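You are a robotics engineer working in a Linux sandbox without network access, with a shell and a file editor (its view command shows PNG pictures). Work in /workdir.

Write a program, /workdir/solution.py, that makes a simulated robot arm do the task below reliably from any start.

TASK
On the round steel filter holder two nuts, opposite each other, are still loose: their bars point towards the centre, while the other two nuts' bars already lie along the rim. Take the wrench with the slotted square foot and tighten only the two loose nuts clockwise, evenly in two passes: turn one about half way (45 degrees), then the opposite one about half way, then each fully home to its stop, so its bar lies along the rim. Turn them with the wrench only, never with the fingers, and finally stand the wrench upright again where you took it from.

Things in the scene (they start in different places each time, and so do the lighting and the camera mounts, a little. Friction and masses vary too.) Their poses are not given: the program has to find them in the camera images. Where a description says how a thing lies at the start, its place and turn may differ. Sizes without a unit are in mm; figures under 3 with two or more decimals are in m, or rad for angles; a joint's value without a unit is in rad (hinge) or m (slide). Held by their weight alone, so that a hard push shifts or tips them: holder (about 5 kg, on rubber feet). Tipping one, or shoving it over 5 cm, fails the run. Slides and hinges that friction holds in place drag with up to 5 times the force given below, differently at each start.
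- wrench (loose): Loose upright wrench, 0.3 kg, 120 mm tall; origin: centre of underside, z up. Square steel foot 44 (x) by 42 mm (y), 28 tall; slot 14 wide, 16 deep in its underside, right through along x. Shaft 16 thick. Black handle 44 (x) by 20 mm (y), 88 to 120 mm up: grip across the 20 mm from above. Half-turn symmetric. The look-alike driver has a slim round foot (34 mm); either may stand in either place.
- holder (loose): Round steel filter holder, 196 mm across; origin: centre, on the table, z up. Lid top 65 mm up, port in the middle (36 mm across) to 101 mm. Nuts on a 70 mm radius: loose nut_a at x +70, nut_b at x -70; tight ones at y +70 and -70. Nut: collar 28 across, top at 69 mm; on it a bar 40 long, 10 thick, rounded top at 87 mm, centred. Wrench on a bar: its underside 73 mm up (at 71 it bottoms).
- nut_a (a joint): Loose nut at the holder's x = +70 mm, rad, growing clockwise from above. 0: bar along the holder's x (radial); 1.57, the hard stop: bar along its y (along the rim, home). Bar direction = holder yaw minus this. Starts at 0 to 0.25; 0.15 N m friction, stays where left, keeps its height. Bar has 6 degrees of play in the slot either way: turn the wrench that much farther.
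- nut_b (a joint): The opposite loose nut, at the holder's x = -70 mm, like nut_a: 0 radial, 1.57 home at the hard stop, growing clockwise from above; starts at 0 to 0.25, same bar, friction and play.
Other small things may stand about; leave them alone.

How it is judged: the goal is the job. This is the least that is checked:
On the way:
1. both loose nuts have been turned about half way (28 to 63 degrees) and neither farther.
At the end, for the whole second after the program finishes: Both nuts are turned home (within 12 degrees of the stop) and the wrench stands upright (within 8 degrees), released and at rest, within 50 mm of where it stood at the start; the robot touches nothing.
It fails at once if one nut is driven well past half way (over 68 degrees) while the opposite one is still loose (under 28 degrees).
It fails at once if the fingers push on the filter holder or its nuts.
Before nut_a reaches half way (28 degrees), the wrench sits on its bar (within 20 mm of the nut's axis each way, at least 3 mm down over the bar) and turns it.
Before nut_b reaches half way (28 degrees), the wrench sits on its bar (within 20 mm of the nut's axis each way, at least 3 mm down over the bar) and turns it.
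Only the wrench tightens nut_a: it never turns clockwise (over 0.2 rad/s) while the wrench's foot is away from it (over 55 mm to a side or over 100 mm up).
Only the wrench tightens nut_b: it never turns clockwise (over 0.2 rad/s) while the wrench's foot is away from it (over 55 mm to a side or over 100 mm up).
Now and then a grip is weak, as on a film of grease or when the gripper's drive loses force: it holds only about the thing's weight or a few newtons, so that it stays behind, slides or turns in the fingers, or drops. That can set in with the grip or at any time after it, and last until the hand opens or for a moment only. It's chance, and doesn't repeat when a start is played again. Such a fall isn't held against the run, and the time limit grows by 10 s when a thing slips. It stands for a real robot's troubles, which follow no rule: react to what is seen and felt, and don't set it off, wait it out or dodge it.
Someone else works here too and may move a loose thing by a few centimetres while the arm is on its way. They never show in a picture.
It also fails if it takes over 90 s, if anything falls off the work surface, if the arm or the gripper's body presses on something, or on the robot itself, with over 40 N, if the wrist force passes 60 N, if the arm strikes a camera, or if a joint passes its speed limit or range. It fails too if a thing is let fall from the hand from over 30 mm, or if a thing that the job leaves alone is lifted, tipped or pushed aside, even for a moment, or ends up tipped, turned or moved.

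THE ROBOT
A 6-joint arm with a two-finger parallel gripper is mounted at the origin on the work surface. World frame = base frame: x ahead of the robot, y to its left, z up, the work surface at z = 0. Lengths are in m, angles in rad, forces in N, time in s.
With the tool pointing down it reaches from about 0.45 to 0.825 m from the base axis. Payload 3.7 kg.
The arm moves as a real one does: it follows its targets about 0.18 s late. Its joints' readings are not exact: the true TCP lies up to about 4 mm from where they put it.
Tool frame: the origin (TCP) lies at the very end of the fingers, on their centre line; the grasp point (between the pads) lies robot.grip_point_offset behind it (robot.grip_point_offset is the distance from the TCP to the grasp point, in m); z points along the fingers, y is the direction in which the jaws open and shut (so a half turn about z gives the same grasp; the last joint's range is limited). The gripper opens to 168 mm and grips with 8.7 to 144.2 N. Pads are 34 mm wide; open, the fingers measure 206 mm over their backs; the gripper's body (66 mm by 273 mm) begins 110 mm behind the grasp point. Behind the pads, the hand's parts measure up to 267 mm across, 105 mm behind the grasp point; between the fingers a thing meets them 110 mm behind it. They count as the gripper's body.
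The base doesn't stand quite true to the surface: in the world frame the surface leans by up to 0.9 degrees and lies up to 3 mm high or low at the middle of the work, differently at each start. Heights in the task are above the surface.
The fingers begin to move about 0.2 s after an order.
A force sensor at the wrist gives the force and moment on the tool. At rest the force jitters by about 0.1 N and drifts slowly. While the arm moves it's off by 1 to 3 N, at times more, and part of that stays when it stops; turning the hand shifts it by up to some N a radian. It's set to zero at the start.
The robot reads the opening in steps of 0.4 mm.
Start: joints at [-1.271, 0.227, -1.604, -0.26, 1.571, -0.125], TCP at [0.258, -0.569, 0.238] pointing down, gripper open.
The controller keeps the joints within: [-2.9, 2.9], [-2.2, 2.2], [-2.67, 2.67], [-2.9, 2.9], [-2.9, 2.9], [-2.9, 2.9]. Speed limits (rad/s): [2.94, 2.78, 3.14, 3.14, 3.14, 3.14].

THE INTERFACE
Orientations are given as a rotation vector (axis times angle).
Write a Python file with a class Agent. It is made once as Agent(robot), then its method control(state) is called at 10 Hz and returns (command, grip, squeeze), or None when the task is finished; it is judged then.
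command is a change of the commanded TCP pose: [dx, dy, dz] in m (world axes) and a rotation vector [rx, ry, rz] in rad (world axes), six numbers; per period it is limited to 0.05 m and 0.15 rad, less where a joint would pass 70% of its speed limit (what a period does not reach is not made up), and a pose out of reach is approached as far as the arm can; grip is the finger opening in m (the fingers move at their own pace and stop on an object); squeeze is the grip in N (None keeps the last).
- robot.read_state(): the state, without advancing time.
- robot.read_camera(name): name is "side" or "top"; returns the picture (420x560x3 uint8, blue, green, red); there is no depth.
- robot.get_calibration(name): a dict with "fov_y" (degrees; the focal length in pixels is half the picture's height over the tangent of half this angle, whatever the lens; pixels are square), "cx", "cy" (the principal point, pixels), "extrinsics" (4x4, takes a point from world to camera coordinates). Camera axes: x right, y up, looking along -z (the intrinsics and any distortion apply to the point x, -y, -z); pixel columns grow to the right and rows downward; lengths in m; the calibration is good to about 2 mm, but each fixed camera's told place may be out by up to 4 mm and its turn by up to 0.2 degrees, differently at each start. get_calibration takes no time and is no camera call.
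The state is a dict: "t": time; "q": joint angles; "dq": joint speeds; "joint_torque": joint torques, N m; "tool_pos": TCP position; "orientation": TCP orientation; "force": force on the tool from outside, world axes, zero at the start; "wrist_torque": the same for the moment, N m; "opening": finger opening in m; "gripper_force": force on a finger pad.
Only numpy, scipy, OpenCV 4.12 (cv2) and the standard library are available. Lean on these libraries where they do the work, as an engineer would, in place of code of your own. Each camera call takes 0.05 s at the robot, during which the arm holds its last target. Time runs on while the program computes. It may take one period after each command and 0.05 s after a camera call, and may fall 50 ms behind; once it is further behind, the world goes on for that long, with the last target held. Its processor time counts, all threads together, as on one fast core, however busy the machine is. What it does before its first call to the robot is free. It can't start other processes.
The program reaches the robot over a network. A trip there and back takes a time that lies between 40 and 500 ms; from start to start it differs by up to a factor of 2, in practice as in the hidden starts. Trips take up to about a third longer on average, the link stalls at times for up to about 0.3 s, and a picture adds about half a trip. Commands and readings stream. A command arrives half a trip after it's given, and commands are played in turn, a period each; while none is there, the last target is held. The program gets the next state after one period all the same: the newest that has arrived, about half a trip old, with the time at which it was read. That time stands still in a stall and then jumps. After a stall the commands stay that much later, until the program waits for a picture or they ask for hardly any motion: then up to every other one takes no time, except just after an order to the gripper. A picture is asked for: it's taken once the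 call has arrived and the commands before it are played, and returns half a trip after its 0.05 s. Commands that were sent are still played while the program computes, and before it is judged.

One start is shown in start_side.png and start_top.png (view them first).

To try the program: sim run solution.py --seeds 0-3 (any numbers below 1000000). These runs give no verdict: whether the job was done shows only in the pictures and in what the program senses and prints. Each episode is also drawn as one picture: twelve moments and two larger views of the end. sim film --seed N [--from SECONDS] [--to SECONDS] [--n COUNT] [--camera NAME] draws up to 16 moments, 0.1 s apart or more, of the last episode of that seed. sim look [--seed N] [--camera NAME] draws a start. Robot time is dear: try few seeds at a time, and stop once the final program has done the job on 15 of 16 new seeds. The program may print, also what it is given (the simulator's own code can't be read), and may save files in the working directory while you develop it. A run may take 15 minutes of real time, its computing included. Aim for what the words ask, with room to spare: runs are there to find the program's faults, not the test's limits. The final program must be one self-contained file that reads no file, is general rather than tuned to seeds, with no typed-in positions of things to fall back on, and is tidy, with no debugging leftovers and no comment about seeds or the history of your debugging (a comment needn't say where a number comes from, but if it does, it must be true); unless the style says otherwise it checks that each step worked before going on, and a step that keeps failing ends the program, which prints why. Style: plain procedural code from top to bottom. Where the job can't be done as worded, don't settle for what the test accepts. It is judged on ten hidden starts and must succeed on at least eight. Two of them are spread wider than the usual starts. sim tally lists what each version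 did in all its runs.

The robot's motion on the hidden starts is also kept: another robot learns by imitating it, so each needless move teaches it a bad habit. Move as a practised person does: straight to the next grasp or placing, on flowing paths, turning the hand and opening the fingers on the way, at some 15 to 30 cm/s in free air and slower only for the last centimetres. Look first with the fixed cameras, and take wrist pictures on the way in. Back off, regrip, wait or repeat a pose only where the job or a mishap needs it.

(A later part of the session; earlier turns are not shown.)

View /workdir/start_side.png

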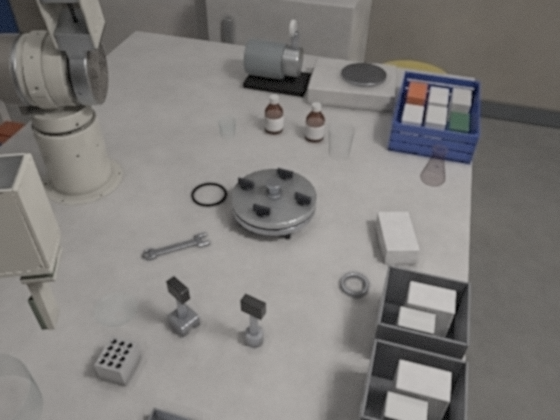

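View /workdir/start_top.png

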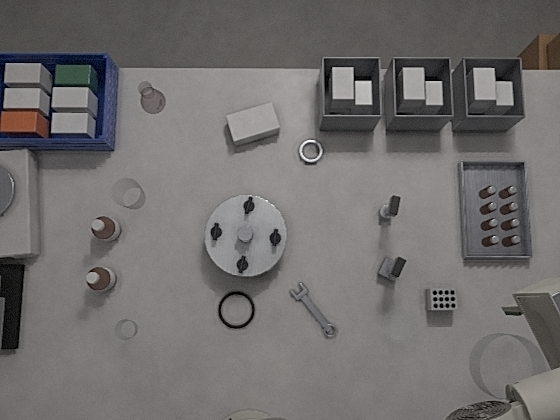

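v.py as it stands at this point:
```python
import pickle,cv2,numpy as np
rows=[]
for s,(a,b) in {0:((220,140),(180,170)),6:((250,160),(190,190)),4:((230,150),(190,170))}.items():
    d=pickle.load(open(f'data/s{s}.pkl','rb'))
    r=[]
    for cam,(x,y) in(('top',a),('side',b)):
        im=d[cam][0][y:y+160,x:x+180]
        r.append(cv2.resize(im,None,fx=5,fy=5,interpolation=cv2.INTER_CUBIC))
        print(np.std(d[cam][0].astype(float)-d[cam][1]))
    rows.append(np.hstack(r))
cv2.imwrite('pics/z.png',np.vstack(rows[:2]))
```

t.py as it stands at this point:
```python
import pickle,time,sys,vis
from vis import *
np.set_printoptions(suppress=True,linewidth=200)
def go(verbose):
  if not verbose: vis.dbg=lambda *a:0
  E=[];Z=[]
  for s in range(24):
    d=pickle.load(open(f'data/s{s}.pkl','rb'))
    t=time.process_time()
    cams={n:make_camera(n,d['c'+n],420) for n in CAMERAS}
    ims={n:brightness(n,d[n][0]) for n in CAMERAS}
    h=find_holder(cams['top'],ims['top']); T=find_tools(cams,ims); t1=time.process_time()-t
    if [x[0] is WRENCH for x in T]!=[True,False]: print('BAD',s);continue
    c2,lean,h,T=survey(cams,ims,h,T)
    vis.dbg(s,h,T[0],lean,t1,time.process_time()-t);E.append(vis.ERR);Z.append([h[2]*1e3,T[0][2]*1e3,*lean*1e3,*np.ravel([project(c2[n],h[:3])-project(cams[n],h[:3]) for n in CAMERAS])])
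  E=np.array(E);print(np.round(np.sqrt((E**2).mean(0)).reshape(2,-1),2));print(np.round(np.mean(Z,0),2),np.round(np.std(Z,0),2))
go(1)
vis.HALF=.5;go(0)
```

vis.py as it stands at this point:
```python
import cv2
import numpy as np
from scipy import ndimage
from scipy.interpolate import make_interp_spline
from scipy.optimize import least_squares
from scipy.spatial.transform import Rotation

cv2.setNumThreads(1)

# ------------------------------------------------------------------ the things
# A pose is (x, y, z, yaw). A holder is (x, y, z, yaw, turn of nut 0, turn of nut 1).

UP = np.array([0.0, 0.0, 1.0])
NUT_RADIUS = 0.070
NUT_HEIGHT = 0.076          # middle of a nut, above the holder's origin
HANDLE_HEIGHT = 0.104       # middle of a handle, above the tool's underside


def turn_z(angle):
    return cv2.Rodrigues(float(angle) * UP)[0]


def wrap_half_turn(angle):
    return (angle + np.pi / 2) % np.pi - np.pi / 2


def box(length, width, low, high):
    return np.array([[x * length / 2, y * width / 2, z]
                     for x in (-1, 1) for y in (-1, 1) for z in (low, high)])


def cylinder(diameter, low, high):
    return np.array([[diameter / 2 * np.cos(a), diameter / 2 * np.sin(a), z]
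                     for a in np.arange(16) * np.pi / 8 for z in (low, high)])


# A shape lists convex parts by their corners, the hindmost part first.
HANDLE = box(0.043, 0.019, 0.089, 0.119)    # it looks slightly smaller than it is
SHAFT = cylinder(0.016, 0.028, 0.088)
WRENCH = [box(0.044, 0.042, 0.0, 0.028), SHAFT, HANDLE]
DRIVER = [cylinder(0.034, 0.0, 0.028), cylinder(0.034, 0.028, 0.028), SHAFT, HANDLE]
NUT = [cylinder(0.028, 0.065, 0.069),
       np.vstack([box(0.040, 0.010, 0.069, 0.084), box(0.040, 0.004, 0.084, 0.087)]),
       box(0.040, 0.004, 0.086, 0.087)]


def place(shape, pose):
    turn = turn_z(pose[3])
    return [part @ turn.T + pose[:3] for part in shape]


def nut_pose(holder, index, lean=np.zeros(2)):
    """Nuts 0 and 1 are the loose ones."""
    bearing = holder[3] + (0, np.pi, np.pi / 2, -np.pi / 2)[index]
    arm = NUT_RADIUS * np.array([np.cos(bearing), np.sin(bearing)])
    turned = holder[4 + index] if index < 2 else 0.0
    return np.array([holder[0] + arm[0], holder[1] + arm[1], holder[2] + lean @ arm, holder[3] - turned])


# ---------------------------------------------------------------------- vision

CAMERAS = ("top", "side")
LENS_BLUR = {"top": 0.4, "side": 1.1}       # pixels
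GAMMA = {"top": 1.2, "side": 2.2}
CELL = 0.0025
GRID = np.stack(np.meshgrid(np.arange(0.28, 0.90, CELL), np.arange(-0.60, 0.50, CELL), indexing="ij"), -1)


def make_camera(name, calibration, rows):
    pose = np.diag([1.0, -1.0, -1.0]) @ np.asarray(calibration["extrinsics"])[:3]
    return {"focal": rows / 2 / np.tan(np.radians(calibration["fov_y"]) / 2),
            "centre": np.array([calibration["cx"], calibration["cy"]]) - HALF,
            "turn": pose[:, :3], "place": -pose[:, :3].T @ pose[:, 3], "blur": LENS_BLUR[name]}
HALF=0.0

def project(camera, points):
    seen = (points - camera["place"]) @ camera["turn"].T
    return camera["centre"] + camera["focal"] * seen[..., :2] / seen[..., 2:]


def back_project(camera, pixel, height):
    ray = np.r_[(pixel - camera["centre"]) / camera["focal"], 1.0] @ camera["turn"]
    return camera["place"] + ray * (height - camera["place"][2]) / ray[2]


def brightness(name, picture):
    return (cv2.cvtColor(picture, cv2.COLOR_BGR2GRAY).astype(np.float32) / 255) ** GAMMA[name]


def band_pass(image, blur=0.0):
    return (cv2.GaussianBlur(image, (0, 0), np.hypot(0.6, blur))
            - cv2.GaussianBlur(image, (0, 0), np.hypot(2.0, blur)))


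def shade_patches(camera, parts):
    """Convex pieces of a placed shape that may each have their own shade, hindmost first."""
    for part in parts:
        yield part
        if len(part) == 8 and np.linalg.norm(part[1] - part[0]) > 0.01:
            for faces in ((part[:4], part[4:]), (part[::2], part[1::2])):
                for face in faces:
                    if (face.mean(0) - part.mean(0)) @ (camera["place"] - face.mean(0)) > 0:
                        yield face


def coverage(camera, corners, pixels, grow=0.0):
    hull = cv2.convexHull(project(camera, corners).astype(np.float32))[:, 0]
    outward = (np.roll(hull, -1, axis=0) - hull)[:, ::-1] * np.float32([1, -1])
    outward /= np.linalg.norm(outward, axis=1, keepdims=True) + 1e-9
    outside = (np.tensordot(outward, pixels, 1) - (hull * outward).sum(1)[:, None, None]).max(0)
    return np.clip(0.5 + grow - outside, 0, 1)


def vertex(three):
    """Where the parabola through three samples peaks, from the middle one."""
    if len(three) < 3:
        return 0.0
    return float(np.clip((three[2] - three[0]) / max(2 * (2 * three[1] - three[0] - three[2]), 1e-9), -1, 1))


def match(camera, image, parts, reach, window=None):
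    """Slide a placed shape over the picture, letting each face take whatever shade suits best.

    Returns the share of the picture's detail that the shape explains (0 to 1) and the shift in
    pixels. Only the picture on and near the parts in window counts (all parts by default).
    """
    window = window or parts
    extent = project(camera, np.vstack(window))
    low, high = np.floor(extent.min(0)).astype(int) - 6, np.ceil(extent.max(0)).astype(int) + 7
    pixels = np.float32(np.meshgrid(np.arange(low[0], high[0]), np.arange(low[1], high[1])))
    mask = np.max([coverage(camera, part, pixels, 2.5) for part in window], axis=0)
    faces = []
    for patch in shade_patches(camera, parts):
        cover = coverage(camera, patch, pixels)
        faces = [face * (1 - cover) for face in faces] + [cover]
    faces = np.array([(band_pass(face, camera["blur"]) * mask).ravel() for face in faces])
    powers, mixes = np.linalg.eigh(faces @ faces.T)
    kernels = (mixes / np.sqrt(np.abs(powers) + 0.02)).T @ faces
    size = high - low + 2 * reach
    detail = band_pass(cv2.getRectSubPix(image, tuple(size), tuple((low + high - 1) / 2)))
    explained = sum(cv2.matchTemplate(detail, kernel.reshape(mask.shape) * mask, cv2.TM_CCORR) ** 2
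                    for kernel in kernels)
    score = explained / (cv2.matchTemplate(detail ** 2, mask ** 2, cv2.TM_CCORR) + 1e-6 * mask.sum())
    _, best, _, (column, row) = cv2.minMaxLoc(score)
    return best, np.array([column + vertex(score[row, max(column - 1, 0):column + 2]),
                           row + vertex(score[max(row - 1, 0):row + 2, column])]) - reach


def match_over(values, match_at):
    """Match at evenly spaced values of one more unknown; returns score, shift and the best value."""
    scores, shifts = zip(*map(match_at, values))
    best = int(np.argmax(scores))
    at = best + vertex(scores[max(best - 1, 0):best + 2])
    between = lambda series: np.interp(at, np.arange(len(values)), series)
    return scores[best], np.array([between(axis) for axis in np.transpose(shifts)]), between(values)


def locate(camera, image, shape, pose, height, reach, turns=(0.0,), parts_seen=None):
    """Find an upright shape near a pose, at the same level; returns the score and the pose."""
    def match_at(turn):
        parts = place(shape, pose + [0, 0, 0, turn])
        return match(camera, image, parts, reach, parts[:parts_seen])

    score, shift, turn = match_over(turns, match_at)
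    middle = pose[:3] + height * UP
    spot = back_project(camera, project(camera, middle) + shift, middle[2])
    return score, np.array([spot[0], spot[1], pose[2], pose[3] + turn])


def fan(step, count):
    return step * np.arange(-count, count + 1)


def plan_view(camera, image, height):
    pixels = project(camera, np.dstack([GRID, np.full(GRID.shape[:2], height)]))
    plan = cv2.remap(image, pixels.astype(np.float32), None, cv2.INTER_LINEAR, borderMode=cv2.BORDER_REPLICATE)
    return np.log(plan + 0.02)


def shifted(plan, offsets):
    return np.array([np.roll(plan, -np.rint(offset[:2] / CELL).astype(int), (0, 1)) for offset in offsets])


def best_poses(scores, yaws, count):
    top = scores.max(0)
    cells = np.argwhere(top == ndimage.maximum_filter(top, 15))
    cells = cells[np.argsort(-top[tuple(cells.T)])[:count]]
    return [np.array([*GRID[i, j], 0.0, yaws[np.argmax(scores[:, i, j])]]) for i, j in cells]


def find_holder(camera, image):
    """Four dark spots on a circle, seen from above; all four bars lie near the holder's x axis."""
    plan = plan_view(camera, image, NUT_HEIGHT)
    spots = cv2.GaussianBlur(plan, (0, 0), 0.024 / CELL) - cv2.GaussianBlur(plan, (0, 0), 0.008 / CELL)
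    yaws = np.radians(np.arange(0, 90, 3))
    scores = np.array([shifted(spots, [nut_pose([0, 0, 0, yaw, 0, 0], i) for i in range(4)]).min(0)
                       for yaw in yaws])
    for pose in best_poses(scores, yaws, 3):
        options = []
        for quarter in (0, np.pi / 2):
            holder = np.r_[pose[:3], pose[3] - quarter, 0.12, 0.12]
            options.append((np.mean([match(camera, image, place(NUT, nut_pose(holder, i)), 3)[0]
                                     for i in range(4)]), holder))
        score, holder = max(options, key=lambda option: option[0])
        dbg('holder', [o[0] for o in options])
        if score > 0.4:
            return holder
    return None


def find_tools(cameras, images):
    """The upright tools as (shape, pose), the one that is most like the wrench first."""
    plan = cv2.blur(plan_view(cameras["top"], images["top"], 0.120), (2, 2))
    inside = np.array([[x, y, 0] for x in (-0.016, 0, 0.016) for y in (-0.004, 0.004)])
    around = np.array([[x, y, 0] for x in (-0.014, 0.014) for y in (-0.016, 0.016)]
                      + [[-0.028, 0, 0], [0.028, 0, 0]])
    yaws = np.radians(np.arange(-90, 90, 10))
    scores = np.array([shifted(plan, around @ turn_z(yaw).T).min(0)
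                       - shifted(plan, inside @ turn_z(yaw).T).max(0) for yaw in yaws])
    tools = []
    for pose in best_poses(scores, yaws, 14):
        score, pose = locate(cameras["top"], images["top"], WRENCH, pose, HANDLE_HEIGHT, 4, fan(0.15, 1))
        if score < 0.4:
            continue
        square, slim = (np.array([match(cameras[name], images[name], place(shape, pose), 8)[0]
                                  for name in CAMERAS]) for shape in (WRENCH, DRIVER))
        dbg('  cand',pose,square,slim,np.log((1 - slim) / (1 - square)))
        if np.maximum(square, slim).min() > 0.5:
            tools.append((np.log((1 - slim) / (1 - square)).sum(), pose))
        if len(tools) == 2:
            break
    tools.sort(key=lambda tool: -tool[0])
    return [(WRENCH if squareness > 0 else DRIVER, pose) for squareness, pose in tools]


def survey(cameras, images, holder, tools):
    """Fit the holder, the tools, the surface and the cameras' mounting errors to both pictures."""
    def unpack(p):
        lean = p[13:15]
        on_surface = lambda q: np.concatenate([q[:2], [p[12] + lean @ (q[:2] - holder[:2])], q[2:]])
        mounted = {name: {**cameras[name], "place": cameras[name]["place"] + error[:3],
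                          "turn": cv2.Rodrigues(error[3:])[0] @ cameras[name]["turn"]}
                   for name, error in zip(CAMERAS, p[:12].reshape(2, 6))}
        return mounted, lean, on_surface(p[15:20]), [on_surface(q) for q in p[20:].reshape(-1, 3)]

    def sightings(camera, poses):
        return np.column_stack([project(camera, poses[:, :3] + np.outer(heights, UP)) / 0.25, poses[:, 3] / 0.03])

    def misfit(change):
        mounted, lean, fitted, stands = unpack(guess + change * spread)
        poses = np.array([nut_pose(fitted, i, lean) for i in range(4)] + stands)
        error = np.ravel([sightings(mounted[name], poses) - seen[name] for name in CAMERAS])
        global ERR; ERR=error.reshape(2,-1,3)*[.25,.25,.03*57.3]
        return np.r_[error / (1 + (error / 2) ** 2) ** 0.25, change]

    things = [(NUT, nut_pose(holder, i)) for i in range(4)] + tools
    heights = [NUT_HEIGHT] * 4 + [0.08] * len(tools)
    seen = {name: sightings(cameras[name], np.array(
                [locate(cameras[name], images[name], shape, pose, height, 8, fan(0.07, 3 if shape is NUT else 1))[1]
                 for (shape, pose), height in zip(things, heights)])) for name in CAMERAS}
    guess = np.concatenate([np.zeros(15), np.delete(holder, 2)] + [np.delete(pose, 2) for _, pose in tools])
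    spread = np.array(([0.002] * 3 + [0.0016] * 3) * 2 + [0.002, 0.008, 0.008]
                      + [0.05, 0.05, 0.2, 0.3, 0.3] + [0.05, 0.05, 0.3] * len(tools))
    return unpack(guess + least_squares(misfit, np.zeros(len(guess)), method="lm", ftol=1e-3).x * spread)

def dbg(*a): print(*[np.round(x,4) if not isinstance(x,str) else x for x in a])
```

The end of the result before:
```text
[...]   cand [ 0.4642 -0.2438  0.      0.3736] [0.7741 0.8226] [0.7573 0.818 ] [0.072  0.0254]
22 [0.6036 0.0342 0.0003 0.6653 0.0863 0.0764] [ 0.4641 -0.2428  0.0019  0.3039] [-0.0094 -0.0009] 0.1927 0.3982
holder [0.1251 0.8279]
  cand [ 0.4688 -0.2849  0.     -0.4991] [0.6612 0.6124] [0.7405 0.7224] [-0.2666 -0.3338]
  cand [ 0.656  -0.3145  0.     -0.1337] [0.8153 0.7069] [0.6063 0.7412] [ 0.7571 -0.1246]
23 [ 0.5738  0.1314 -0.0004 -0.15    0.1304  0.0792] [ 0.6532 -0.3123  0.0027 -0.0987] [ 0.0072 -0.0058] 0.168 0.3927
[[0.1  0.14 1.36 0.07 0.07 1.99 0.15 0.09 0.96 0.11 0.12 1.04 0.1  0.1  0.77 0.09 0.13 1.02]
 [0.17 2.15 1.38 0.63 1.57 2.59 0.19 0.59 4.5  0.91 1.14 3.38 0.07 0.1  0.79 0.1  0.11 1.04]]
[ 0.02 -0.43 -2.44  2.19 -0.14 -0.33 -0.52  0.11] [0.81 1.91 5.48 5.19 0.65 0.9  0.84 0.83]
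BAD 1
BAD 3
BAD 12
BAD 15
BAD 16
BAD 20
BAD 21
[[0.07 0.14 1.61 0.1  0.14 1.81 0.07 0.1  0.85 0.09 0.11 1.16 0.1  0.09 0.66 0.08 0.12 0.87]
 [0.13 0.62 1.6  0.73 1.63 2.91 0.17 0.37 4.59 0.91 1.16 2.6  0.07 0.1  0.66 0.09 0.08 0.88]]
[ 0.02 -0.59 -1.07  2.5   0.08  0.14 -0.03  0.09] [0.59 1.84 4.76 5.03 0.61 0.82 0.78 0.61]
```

```bash
cd /workdir; cat > v.py <<'E'
import pickle,cv2,numpy as np
r=[]
for s in (3,15,20):
    d=pickle.load(open(f'data/s{s}.pkl','rb'))
    r.append(np.vstack([cv2.resize(d['top'][0][100:340,280:500],None,fx=2.5,fy=2.5),cv2.resize(d['side'][0][200:420,150:370],None,fx=2.5,fy=2.5)]))
cv2.imwrite('pics/z.png',np.hstack(r))
E
python3 v.py
```

View /workdir/pics/z.png

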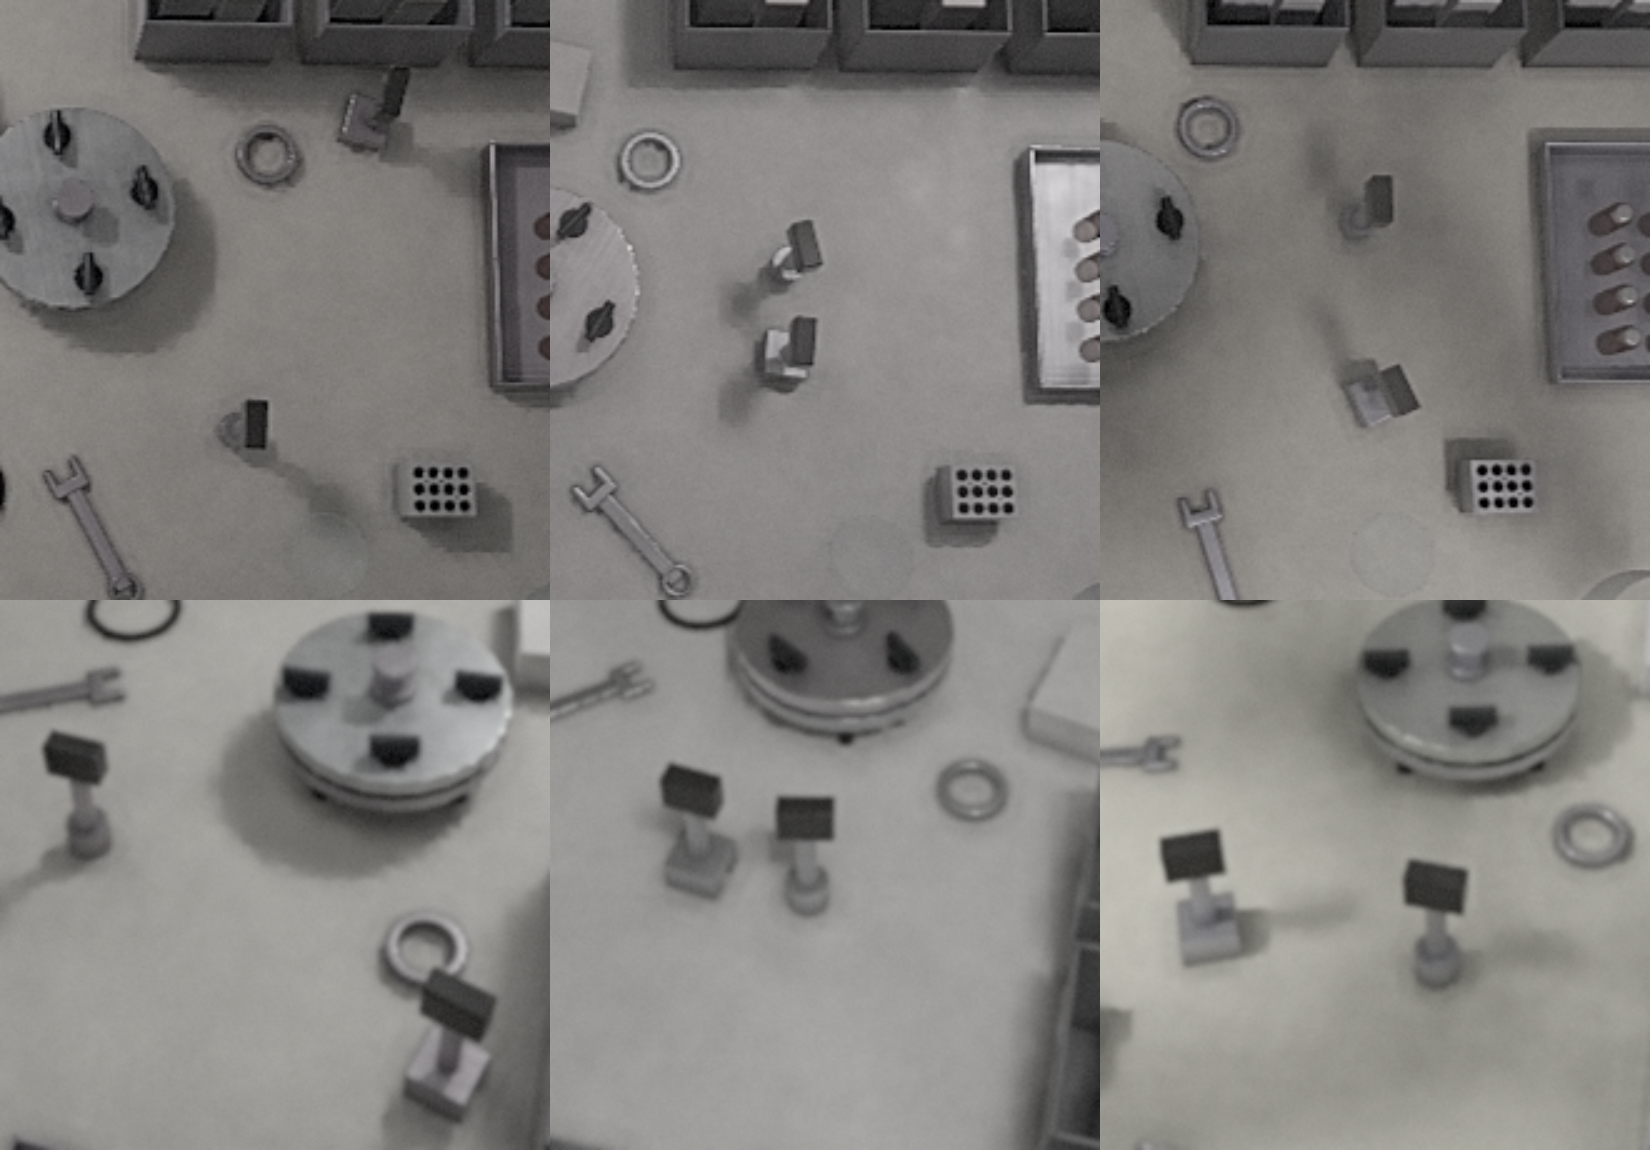

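```bash
cd /workdir; python3 - <<'E'
s=open('vis.py').read()
s=s.replace(" - HALF,"," - 0.5,").replace("HALF=0.0\n","\n")
a=s.index('def plan_view');b=s.index('def survey')
s=s[:a]+'''def shifted(plan, offsets):
    return np.array([np.roll(plan, -np.rint(offset[:2] / CELL).astype(int), (0, 1)) for offset in offsets])


def dark_spots(camera, image, height, ring):
    """Plan of a level: how much darker each place is than most of a ring about it."""
    pixels = project(camera, np.dstack([GRID, np.full(GRID.shape[:2], height)]))
    plan = cv2.remap(image, pixels.astype(np.float32), None, cv2.INTER_LINEAR, borderMode=cv2.BORDER_REPLICATE)
    plan = cv2.GaussianBlur(np.log(plan + 0.02), (0, 0), 0.005 / CELL)
    return np.sort(shifted(plan, cylinder(ring, 0, 0)[::4]), axis=0)[1] - plan


def peaks(score, count):
    cells = np.argwhere(score == ndimage.maximum_filter(score, 21))
    return [tuple(cell) for cell in cells[np.argsort(-score[tuple(cells.T)])[:count]]]


def find_holder(camera, image):
    """Four dark spots on a circle, seen from above; all four bars lie near the holder's x axis."""
    spots = dark_spots(camera, image, NUT_HEIGHT, 0.050)
    yaws = np.radians(np.arange(0, 90, 3))
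    scores = np.array([shifted(spots, [nut_pose([0, 0, 0, yaw, 0, 0], i) for i in range(4)]).min(0)
                       for yaw in yaws])
    for cell in peaks(scores.max(0), 3):
        yaw = yaws[np.argmax(scores[:, cell[0], cell[1]])]
        options = [np.array([*GRID[cell], 0.0, yaw - quarter, 0.12, 0.12]) for quarter in (0, np.pi / 2)]
        fits = [np.mean([locate(camera, image, NUT, nut_pose(holder, i), 3)[0] for i in range(4)])
                for holder in options]
        dbg('holder', fits)
        if max(fits) > 0.35:
            return options[np.argmax(fits)]
    return None


def squareness(camera, image, pose):
    """Above zero where a tool's foot shows the wrench's outline more than the driver's."""
    middle = np.rint(project(camera, pose[:3])).astype(int)
    pixels = np.float32(np.meshgrid(middle[0] + fan(1, 35), middle[1] + fan(1, 35)))
    slope = np.gradient(cv2.GaussianBlur(cv2.getRectSubPix(image, (71, 71), tuple(middle * 1.0)), (0, 0), 0.6))
    strengths = []
    for shape in (WRENCH, DRIVER):
        foot, *_, shaft, handle = place(shape, pose)
        free = (1 - coverage(camera, shaft, pixels, 2.0)) * (1 - coverage(camera, handle, pixels, 2.0))
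        across = np.array(np.gradient(coverage(camera, foot, pixels))) * free
        length = np.linalg.norm(across, axis=0)
        strengths.append(np.sqrt(np.abs((across * slope).sum(0)) * length).sum() / length.sum() + 1e-6)
    return np.log(strengths[0] / strengths[1])


def find_tools(cameras, images):
    """The upright tools as (shape, pose), the one that is most like the wrench first."""
    top, side = (dark_spots(cameras[name], images[name], height, ring).clip(0)
                 for name, height, ring in (("top", 0.120, 0.060), ("side", 0.104, 0.085)))
    tools = []
    for k,cell in enumerate(peaks(top * ndimage.maximum_filter(side, 7), 20)):
        _, pose = locate(cameras["top"], images["top"], WRENCH, np.r_[GRID[cell], 0, 0], 6, fan(0.28, 5))
        seen = [locate(cameras[name], images[name], WRENCH, pose, 7, fan(0.1, 1)) for name in CAMERAS]
        dbg('  cand',k,pose,[s[0] for s in seen],[squareness(cameras[n], images[n], s[1]) for n,s in zip(CAMERAS,seen)])
        if min(score for score, _ in seen) > 0.3 and sum(score for score, _ in seen) > 0.95:
            tools.append((sum(squareness(cameras[name], images[name], found)
                              for name, (_, found) in zip(CAMERAS, seen)), seen[0][1]))
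        if len(tools) == 2:
            break
    tools.sort(key=lambda tool: -tool[0])
    return [(WRENCH if square > 0 else DRIVER, pose) for square, pose in tools]


'''+s[b:]
s=s.replace("def match(camera, image, parts, reach, window=None):","def match(camera, image, parts, reach, window=None, dark=False):")
s=s.replace('''    score = explained / (''','''    if dark:
        whole = faces.sum(0).reshape(mask.shape)
        darker = -cv2.matchTemplate(detail, whole * mask, cv2.TM_CCORR) / np.linalg.norm(whole)
        explained = 0.3 * explained + 0.7 * darker * np.abs(darker)
    score = explained / (''')
s=s.replace("shape, pose, height, reach, turns","shape, pose, reach, turns").replace("parts[:parts_seen])","parts[:parts_seen], dark=shape is NUT)").replace("middle = pose[:3] + height * UP","middle = pose[:3] + NUT_HEIGHT * UP")
s=s.replace("np.outer(heights, UP)","NUT_HEIGHT * UP").replace("    heights = [NUT_HEIGHT] * 4 + [0.08] * len(tools)\n","").replace("pose, height, 8,","pose, 6,").replace("for (shape, pose), height in zip(things, heights)","for shape, pose in things")
open('vis.py','w').write(s)
E
sed -i 's/^vis.HALF.*//' t.py; OMP_NUM_THREADS=1 OPENBLAS_NUM_THREADS=1 python3 t.py
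```

```text
holder [0.1361 0.702 ]
  cand 0 [ 0.8702 -0.1849  0.      0.0097] [0.3679 0.4051] [ 0.0956 -0.0973]
  cand 1 [ 0.8951 -0.2598  0.      0.0074] [0.3212 0.2833] [-0.3036  0.739 ]
  cand 2 [ 0.8948 -0.4306  0.     -0.0023] [0.3388 0.2478] [ 0.1059 -0.1062]
  cand 3 [ 0.4569 -0.213   0.     -0.5381] [0.6975 0.4629] [-0.574  -0.9764]
  cand 4 [ 0.6507  0.0026  0.     -0.2088] [0.2514 0.1775] [-0.2803  0.2531]
  cand 5 [ 0.5967 -0.2932  0.      0.203 ] [0.71   0.8208] [0.7037 0.6   ]
0 [ 0.6021 -0.0467  0.0008 -0.7338  0.0404  0.2127] [ 0.5954 -0.2928 -0.0007  0.157 ] [-0.0041  0.0064] 0.5895 0.7728
holder [0.5848 0.0974]
  cand 0 [ 0.8764 -0.1777  0.     -0.0073] [0.3571 0.3673] [-0.0377 -0.0141]
  cand 1 [ 0.462  -0.2604  0.      0.0013] [0.7856 0.6899] [-0.8851 -0.6633]
  cand 2 [ 0.5773 -0.3563  0.      0.0315] [0.7927 0.7771] [0.8162 0.5035]
1 [ 0.5881  0.0459 -0.002   0.7089  0.17    0.0398] [ 0.5822 -0.3599 -0.0004  0.0617] [-0.0126 -0.0039] 0.3107 0.5392
holder [0.1187 0.6438]
  cand 0 [ 0.8787 -0.187   0.      0.0098] [0.4289 0.3821] [ 0.0744 -0.3195]
  cand 1 [ 0.6264  0.0152  0.     -0.0952] [0.2406 0.1645] [-0.0057 -0.2548]
  cand 2 [ 0.524  -0.0198  0.     -0.4212] [0.2506 0.1949] [ 0.2776 -0.1045]
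  cand 3 [ 0.4446 -0.2997  0.     -0.6015] [0.6881 0.6731] [-0.8738 -0.6157]
  cand 4 [ 0.6429 -0.0803  0.     -0.8568] [0.3366 0.2282] [ 0.1567 -0.1267]
  cand 5 [ 0.8941 -0.4335  0.     -0.0071] [0.2972 0.2638] [0.2427 0.1109]
  cand 6 [ 0.8959 -0.2626  0.      0.0009] [0.284 0.267] [-0.059  0.887]
  cand 7 [ 0.622  -0.3196  0.     -0.5111] [0.7842 0.7787] [0.7166 0.2544]
2 [ 0.5946 -0.0416  0.0001 -0.5403  0.1696  0.1042] [ 0.6248 -0.317  -0.0011 -0.4998] [0.0039 0.0047] 0.676 0.8698
holder [0.619  0.0967]
  cand 0 [ 0.8837 -0.1866  0.     -0.0006] [0.373  0.3416] [-0.0679 -0.231 ]
  cand 1 [ 0.8922 -0.4259  0.     -0.0087] [0.3177 0.1425] [ 0.681  -0.0844]
  cand 2 [ 0.4098 -0.275   0.     -0.0064] [0.7715 0.6017] [-0.713  -0.8105]
  cand 3 [ 0.8927 -0.2627  0.      0.0031] [0.3416 0.2493] [-0.0178  0.7893]
  cand 4 [0.7994 0.4769 0.     0.0129] [0.3034 0.268 ] [ 0.8603 -0.0196]
  cand 5 [ 0.6233 -0.1759  0.      0.3442] [0.277  0.1653] [-0.5093  0.0148]
  cand 6 [ 0.7181 -0.4035  0.     -0.2737] [0.341  0.6839] [0.2586 0.2907]
3 [ 0.6189 -0.1101 -0.0015  0.2323  0.2026  0.2313] [ 0.7209 -0.4023 -0.0005 -0.2592] [ 0.0095 -0.0002] 0.622 0.8124
holder [0.1265 0.7545]
  cand 0 [ 0.8878 -0.4196  0.     -0.0017] [0.3528 0.2238] [ 0.3425 -0.1329]
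  cand 1 [ 0.4974 -0.3025  0.     -0.0939] [0.7629 0.6547] [-0.6666 -0.8072]
  cand 2 [ 0.8648 -0.1823  0.      0.005 ] [0.3656 0.3432] [ 0.1345 -0.1092]
  cand 3 [ 0.8896 -0.2576  0.     -0.0079] [0.3463 0.2222] [0.1199 0.2382]
  cand 4 [ 0.8053 -0.1813  0.      0.0097] [0.312 0.306] [0.2066 0.3564]
  cand 5 [ 0.6517 -0.2562  0.     -0.463 ] [0.702 0.798] [0.234  0.9145]
4 [ 0.5711 -0.0472 -0.0001 -0.8624  0.2181  0.27  ] [ 0.6528 -0.2583 -0.002  -0.4412] [-0.0072  0.0063] 0.5387 0.7231
holder [0.1249 0.6036]
  cand 0 [ 0.8783 -0.1853  0.     -0.0036] [0.3681 0.4051] [ 0.128 -0.13 ]
  cand 1 [ 0.5897 -0.2928  0.     -0.2174] [0.6819 0.4791] [-1.0659 -0.8805]
  cand 2 [ 0.5288  0.0968  0.     -0.238 ] [0.2749 0.4424] [-0.1014  0.3717]
  cand 3 [ 0.5911  0.022   0.     -0.6696] [0.2618 0.3297] [0.1891 0.2746]
  cand 4 [0.4562 0.0323 0.     0.0487] [0.2886 0.2227] [0.1456 0.0069]
  cand 5 [ 0.8857 -0.4304  0.     -0.0142] [0.3463 0.1684] [ 0.1628 -0.2554]
  cand 6 [ 0.4579 -0.3072  0.     -0.1781] [0.6941 0.7229] [0.8871 0.3815]
5 [ 0.5288  0.0336  0.0001 -0.0853  0.2573  0.247 ] [ 0.4603 -0.3076 -0.0028 -0.1649] [-0.0017  0.009 ] 0.6397 0.8324
holder [0.1127 0.7972]
  cand 0 [ 0.891  -0.4302  0.     -0.0053] [0.3574 0.2127] [ 0.0822 -0.0224]
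  cand 1 [ 0.891  -0.2592  0.      0.0045] [0.3879 0.2614] [0.1489 0.8501]
  cand 2 [ 0.8666 -0.1847  0.      0.0029] [0.4216 0.4196] [-0.2868 -0.0072]
  cand 3 [ 0.6258 -0.3155  0.      0.2489] [0.7565 0.628 ] [-0.4628 -0.5139]
  cand 4 [ 0.5102 -0.2723  0.      0.0301] [0.773  0.7295] [0.3216 0.6636]
6 [ 0.5555 -0.1131  0.0006 -0.2097  0.2563  0.2063] [ 0.5134 -0.2695  0.0009  0.0737] [-0.0039 -0.0012] 0.4575 0.6626
holder [0.1102 0.7299]
  cand 0 [ 0.862  -0.1876  0.      0.0155] [0.3857 0.4168] [-0.1607 -0.0279]
  cand 1 [ 0.89   -0.4233  0.      0.0028] [0.3168 0.2025] [-0.1889 -0.3099]
  cand 2 [ 0.4384 -0.2679  0.     -0.4921] [0.739  0.5491] [-0.7509 -0.6436]
  cand 3 [ 0.6363  0.1993  0.     -0.5504] [0.2649 0.3576] [-0.0699  0.1919]
  cand 4 [ 0.6215 -0.2991  0.      0.5576] [0.8022 0.8293] [0.6609 0.8473]
7 [ 0.6094  0.1503  0.0009 -0.5722  0.1276  0.1328] [ 0.6225 -0.2981 -0.0026  0.5465] [0.0058 0.008 ] 0.4607 0.6496
holder [0.7566 0.1117]
  cand 0 [ 0.8907 -0.4354  0.     -0.0024] [0.3555 0.2075] [ 0.0594 -0.0291]
  cand 1 [ 0.8882 -0.1894  0.      0.0035] [0.4123 0.3678] [ 0.2384 -0.2604]
  cand 2 [ 0.8905 -0.2636  0.      0.0228] [0.3452 0.2336] [0.0296 0.2352]
  cand 3 [ 0.4891 -0.3029  0.     -0.3009] [0.7915 0.7891] [0.2066 0.5828]
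  cand 4 [ 0.6004 -0.3156  0.     -0.3275] [0.7766 0.7003] [-0.59   -0.5577]
8 [0.5499 0.1622 0.0003 0.2953 0.0184 0.2579] [ 0.4904 -0.3024  0.0026 -0.3514] [-0.0049 -0.0045] 0.4589 0.6415
holder [0.6477 0.1375]
  cand 0 [ 0.8824 -0.1818  0.     -0.0074] [0.3295 0.3675] [-0.25   -0.2273]
  cand 1 [ 0.8959 -0.4288  0.     -0.0068] [0.356  0.1897] [ 0.2386 -0.2356]
  cand 2 [ 0.8963 -0.2574  0.      0.0109] [0.3421 0.2439] [0.0212 0.1481]
  cand 3 [ 0.4854 -0.2356  0.      0.3015] [0.6032 0.7649] [0.2898 0.3262]
  cand 4 [ 0.5521 -0.3376  0.     -0.7252] [0.7295 0.3447] [-0.937  -0.8042]
9 [ 0.6233  0.0189 -0.0005  0.1833  0.2062  0.2243] [ 0.4823 -0.235   0.0012  0.3314] [-0.0072 -0.0026] 0.4524 0.6342
holder [0.1318 0.6926]
  cand 0 [ 0.8782 -0.1823  0.      0.0013] [0.3708 0.3597] [-0.088  -0.2494]
  cand 1 [ 0.8902 -0.4277  0.     -0.004 ] [0.3953 0.1987] [0.0895 0.1115]
  cand 2 [ 0.8901 -0.2574  0.      0.0025] [0.4079 0.267 ] [ 0.1401 -0.0303]
  cand 3 [ 0.4304 -0.3382  0.     -0.0212] [0.7281 0.5549] [-0.6342 -0.8508]
  cand 4 [ 0.5769 -0.2759  0.      0.2154] [0.7272 0.7234] [0.6841 0.4136]
10 [ 0.5211 -0.0262  0.0013 -0.4977  0.1911  0.1972] [ 0.5759 -0.2748 -0.0001  0.1776] [-0.0048  0.0043] 0.4512 0.6355
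holder [0.0994 0.7317]
  cand 0 [ 0.8567 -0.1842  0.      0.0048] [0.3918 0.3754] [-0.0848  0.049 ]
  cand 1 [ 0.8873 -0.4303  0.      0.0034] [0.357  0.2038] [ 0.0646 -0.015 ]
  cand 2 [ 0.4003 -0.2854  0.     -0.5775] [0.8461 0.6395] [0.1557 0.4337]
  cand 3 [ 0.639  -0.2872  0.      0.2677] [0.7892 0.7491] [-0.5503 -0.444 ]
11 [ 0.4923  0.0213 -0.0009 -0.2476  0.0506  0.0114] [ 0.4042 -0.2859 -0.0005 -0.5874] [ 0.0018 -0.0016] 0.383 0.5781
holder [0.1026 0.7517]
  cand 0 [ 0.6437 -0.2529  0.     -0.2923] [0.6532 0.7111] [0.1191 0.7023]
  cand 1 [ 0.89   -0.5911  0.     -0.022 ] [0.318  0.2217] [ 0.0627 -0.1761]
  cand 2 [ 0.4471 -0.31    0.      0.1748] [0.6521 0.6416] [-0.4343 -0.5595]
12 [ 0.6072  0.2032 -0.0001 -0.0682  0.0434  0.0708] [ 0.6443 -0.2521  0.0017 -0.3227] [ 0.0081 -0.0033] 0.3365 0.5275
holder [0.6262 0.0796]
  cand 0 [ 0.8897 -0.1797  0.      0.0036] [0.3949 0.3876] [ 0.0511 -0.4026]
  cand 1 [ 0.4676 -0.2168  0.      0.178 ] [0.7625 0.6406] [-0.5551 -0.5931]
  cand 2 [ 0.9004 -0.2557  0.      0.006 ] [0.3303 0.2049] [0.2117 0.0295]
  cand 3 [ 0.8985 -0.427   0.     -0.0196] [0.3805 0.1916] [0.2354 0.0343]
  cand 4 [0.4427 0.1118 0.     0.0472] [0.2986 0.3786] [-0.0622 -0.185 ]
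  cand 5 [ 0.6052 -0.2544  0.     -0.5455] [0.757  0.8272] [0.4442 0.3252]
13 [ 0.511   0.1126  0.0005 -0.0176  0.1424  0.2156] [ 0.6013 -0.2561 -0.0008 -0.5396] [-0.0054  0.0021] 0.5341 0.7309
holder [0.6259 0.0706]
  cand 0 [ 0.8763 -0.1804  0.      0.0112] [0.4014 0.3663] [ 0.0579 -0.0803]
  cand 1 [ 0.6137 -0.3048  0.     -0.3277] [0.6684 0.6135] [-0.6808 -0.6023]
  cand 2 [ 0.8923 -0.428   0.     -0.0145] [0.3522 0.1833] [ 0.1778 -0.1656]
  cand 3 [ 0.5039 -0.059   0.     -1.4   ] [0.3578 0.2028] [0.2674 0.0999]
  cand 4 [ 0.7411  0.4568  0.     -1.4   ] [0.2959 0.5048] [ 0.2172 -0.2304]
  cand 5 [0.749  0.3573 0.     0.0006] [0.3033 0.3862] [-0.0629  0.2277]
  cand 6 [ 0.8908 -0.2554  0.     -0.0018] [0.336  0.1636] [ 0.0926 -0.1788]
  cand 7 [ 0.4799 -0.2629  0.      0.5638] [0.765  0.7483] [0.1037 0.7567]
14 [ 0.5168 -0.0707 -0.001   0.5366  0.1598  0.1029] [ 0.4812 -0.2649 -0.0001  0.5544] [ 0.0032 -0.0053] 0.6966 0.8925
holder [0.1172 0.7518]
  cand 0 [ 0.8803 -0.1823  0.      0.0147] [0.3865 0.3773] [ 0.0743 -0.3415]
  cand 1 [ 0.487  -0.2755  0.     -0.0851] [0.7223 0.8074] [-0.1561  0.8852]
  cand 2 [ 0.5757 -0.2798  0.      0.2544] [0.5497 0.6374] [-0.4667 -0.7287]
15 [ 0.5447 -0.0331 -0.0016 -0.5236  0.2566  0.0022] [ 0.4885 -0.2773 -0.0042 -0.0978] [0.0051 0.0096] 0.3189 0.5374
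holder [0.1115 0.6217]
  cand 0 [ 0.8746 -0.1877  0.      0.0072] [0.4759 0.3904] [ 0.1435 -0.0677]
  cand 1 [ 0.5446 -0.2636  0.      0.2574] [0.7062 0.6898] [0.0394 0.5768]
  cand 2 [ 0.4643 -0.311   0.      0.4231] [0.7635 0.6728] [-0.1519 -0.4411]
16 [ 0.6182  0.0468  0.0003 -0.0162  0.1628  0.2893] [ 0.5476 -0.2625  0.0027  0.2313] [-0.0091 -0.0057] 0.2993 0.4914
holder [0.1175 0.7673]
  cand 0 [ 0.8717 -0.1796  0.      0.0016] [0.3996 0.469 ] [ 0.1147 -0.1199]
  cand 1 [ 0.5978 -0.3213  0.      0.0739] [0.7042 0.5365] [-0.9474 -0.9197]
  cand 2 [ 0.4155 -0.3158  0.      0.0208] [0.6595 0.7743] [0.6686 0.2981]
17 [ 0.4776 -0.0693 -0.001  -0.5256  0.3004  0.2585] [ 0.4189 -0.3188 -0.0027  0.0296] [0.0017 0.0066] 0.3138 0.5189
holder [0.1011 0.7557]
  cand 0 [ 0.8905 -0.4279  0.     -0.0001] [0.3354 0.2646] [-0.0128  0.3204]
  cand 1 [ 0.8903 -0.2577  0.     -0.0077] [0.3196 0.3017] [0.044  0.6515]
  cand 2 [ 0.4477 -0.3062  0.      0.1144] [0.7676 0.7979] [0.7126 0.5969]
  cand 3 [ 0.635  -0.3021  0.      0.326 ] [0.7125 0.6975] [-0.7252 -0.7072]
18 [ 0.5299  0.1148  0.0007 -0.2428  0.1773  0.2559] [ 0.4494 -0.3059  0.0003  0.142 ] [0.004  0.0001] 0.3941 0.5993
holder [0.091  0.6349]
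  cand 0 [ 0.8793 -0.1823  0.      0.009 ] [0.4087 0.4133] [ 0.0441 -0.2304]
  cand 1 [ 0.6276 -0.2375  0.      0.0017] [0.7144 0.61  ] [-0.5945 -0.5892]
  cand 2 [ 0.4527 -0.301   0.     -0.0061] [0.7674 0.7011] [-0.0284  0.6325]
19 [ 0.64    0.0984 -0.0001 -0.5011  0.1605  0.1888] [ 0.4525 -0.3027 -0.0032 -0.0131] [0.0037 0.0058] 0.3071 0.4952
holder [0.7065 0.1271]
  cand 0 [ 0.8823 -0.1876  0.      0.0111] [0.419  0.4086] [ 0.1938 -0.033 ]
  cand 1 [ 0.8937 -0.5973  0.      0.0128] [0.3818 0.1486] [-0.1284 -0.4093]
  cand 2 [ 0.8935 -0.2627  0.      0.0185] [0.3586 0.2817] [0.1002 0.6936]
  cand 3 [ 0.895  -0.4362  0.     -0.0015] [0.3561 0.3834] [0.2296 0.1304]
  cand 4 [ 0.8077 -0.1863  0.      0.0007] [0.3061 0.3429] [0.2972 0.0605]
  cand 5 [ 0.443  -0.3478  0.      0.3981] [0.7325 0.7792] [0.3939 0.8067]
  cand 6 [0.742  0.4721 0.     0.0459] [0.355  0.4523] [-0.3164  0.2026]
  cand 7 [0.7383 0.3563 0.     0.0353] [0.213  0.3095] [-0.556   0.0138]
  cand 8 [ 0.6198 -0.3378  0.      0.0027] [0.7694 0.7532] [-0.5936 -0.6226]
20 [ 0.593  -0.0764  0.0005  0.2483 -0.0242  0.0285] [ 0.4452 -0.346   0.0026  0.4214] [ 0.0066 -0.0114] 0.7781 0.9781
holder [0.076  0.7045]
  cand 0 [ 0.8959 -0.4164  0.      0.0033] [0.3753 0.2327] [0.6804 0.0538]
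  cand 1 [ 0.8647 -0.18    0.      0.0205] [0.3037 0.3545] [-0.3712 -0.0085]
  cand 2 [ 0.8957 -0.2478  0.      0.0176] [0.3429 0.2339] [-0.0784  0.0156]
  cand 3 [ 0.618  -0.2486  0.      0.279 ] [0.6721 0.6973] [-0.5903 -0.7511]
  cand 4 [ 0.4331 -0.2775  0.     -0.7377] [0.6796 0.649 ] [0.2557 0.5792]
21 [ 0.5685  0.127  -0.0016 -0.5505  0.1208  0.2584] [ 0.4308 -0.2778  0.0016 -0.7403] [-0.0058 -0.006 ] 0.4563 0.6436
holder [0.7584 0.1216]
  cand 0 [ 0.8833 -0.1846  0.     -0.0037] [0.3301 0.3587] [-0.1518 -0.299 ]
  cand 1 [ 0.8906 -0.4243  0.     -0.0136] [0.3352 0.2251] [-0.2306 -0.044 ]
  cand 2 [ 0.8902 -0.2611  0.     -0.0097] [0.3009 0.2584] [-0.1539  0.978 ]
  cand 3 [ 0.6172 -0.3     0.     -0.3112] [0.7198 0.6653] [-0.6652 -0.6409]
  cand 4 [ 0.4632 -0.2448  0.      0.3009] [0.7952 0.8339] [0.7607 0.6557]
22 [ 0.6038  0.0334 -0.0001  0.6663  0.0797  0.0654] [ 0.4641 -0.2434  0.002   0.3256] [-0.0063 -0.0047] 0.4616 0.6398
holder [0.1171 0.8163]
  cand 0 [ 0.8652 -0.1871  0.      0.0081] [0.3554 0.3237] [-0.1735 -0.2583]
  cand 1 [ 0.4673 -0.2856  0.     -0.4603] [0.7189 0.6716] [-0.5076 -0.4993]
  cand 2 [ 0.8935 -0.4349  0.     -0.0131] [0.36   0.3177] [0.2669 0.0071]
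  cand 3 [ 0.8921 -0.5963  0.     -0.0218] [0.3156 0.1466] [0.9564 0.1842]
  cand 4 [ 0.6547 -0.3158  0.     -0.1199] [0.8146 0.7112] [-0.0491  0.6195]
23 [ 0.5737  0.1306 -0.0004 -0.1506  0.1235  0.0918] [ 0.6532 -0.3134  0.003  -0.1143] [ 0.0073 -0.0063] 0.4664 0.6538
[[0.09 0.12 1.63 0.07 0.07 1.83 0.11 0.12 0.64 0.1  0.09 1.12 0.09 0.1  0.65 0.07 0.14 1.03]
 [0.55 0.95 1.82 0.34 0.25 2.57 0.12 0.29 4.44 0.11 0.68 1.81 0.08 0.09 0.67 0.1  0.08 1.05]]
[-0.2  -0.12 -0.51  0.26 -0.01  0.27  0.08  0.43] [0.86 2.03 6.11 5.71 0.54 0.87 0.83 0.74]
```

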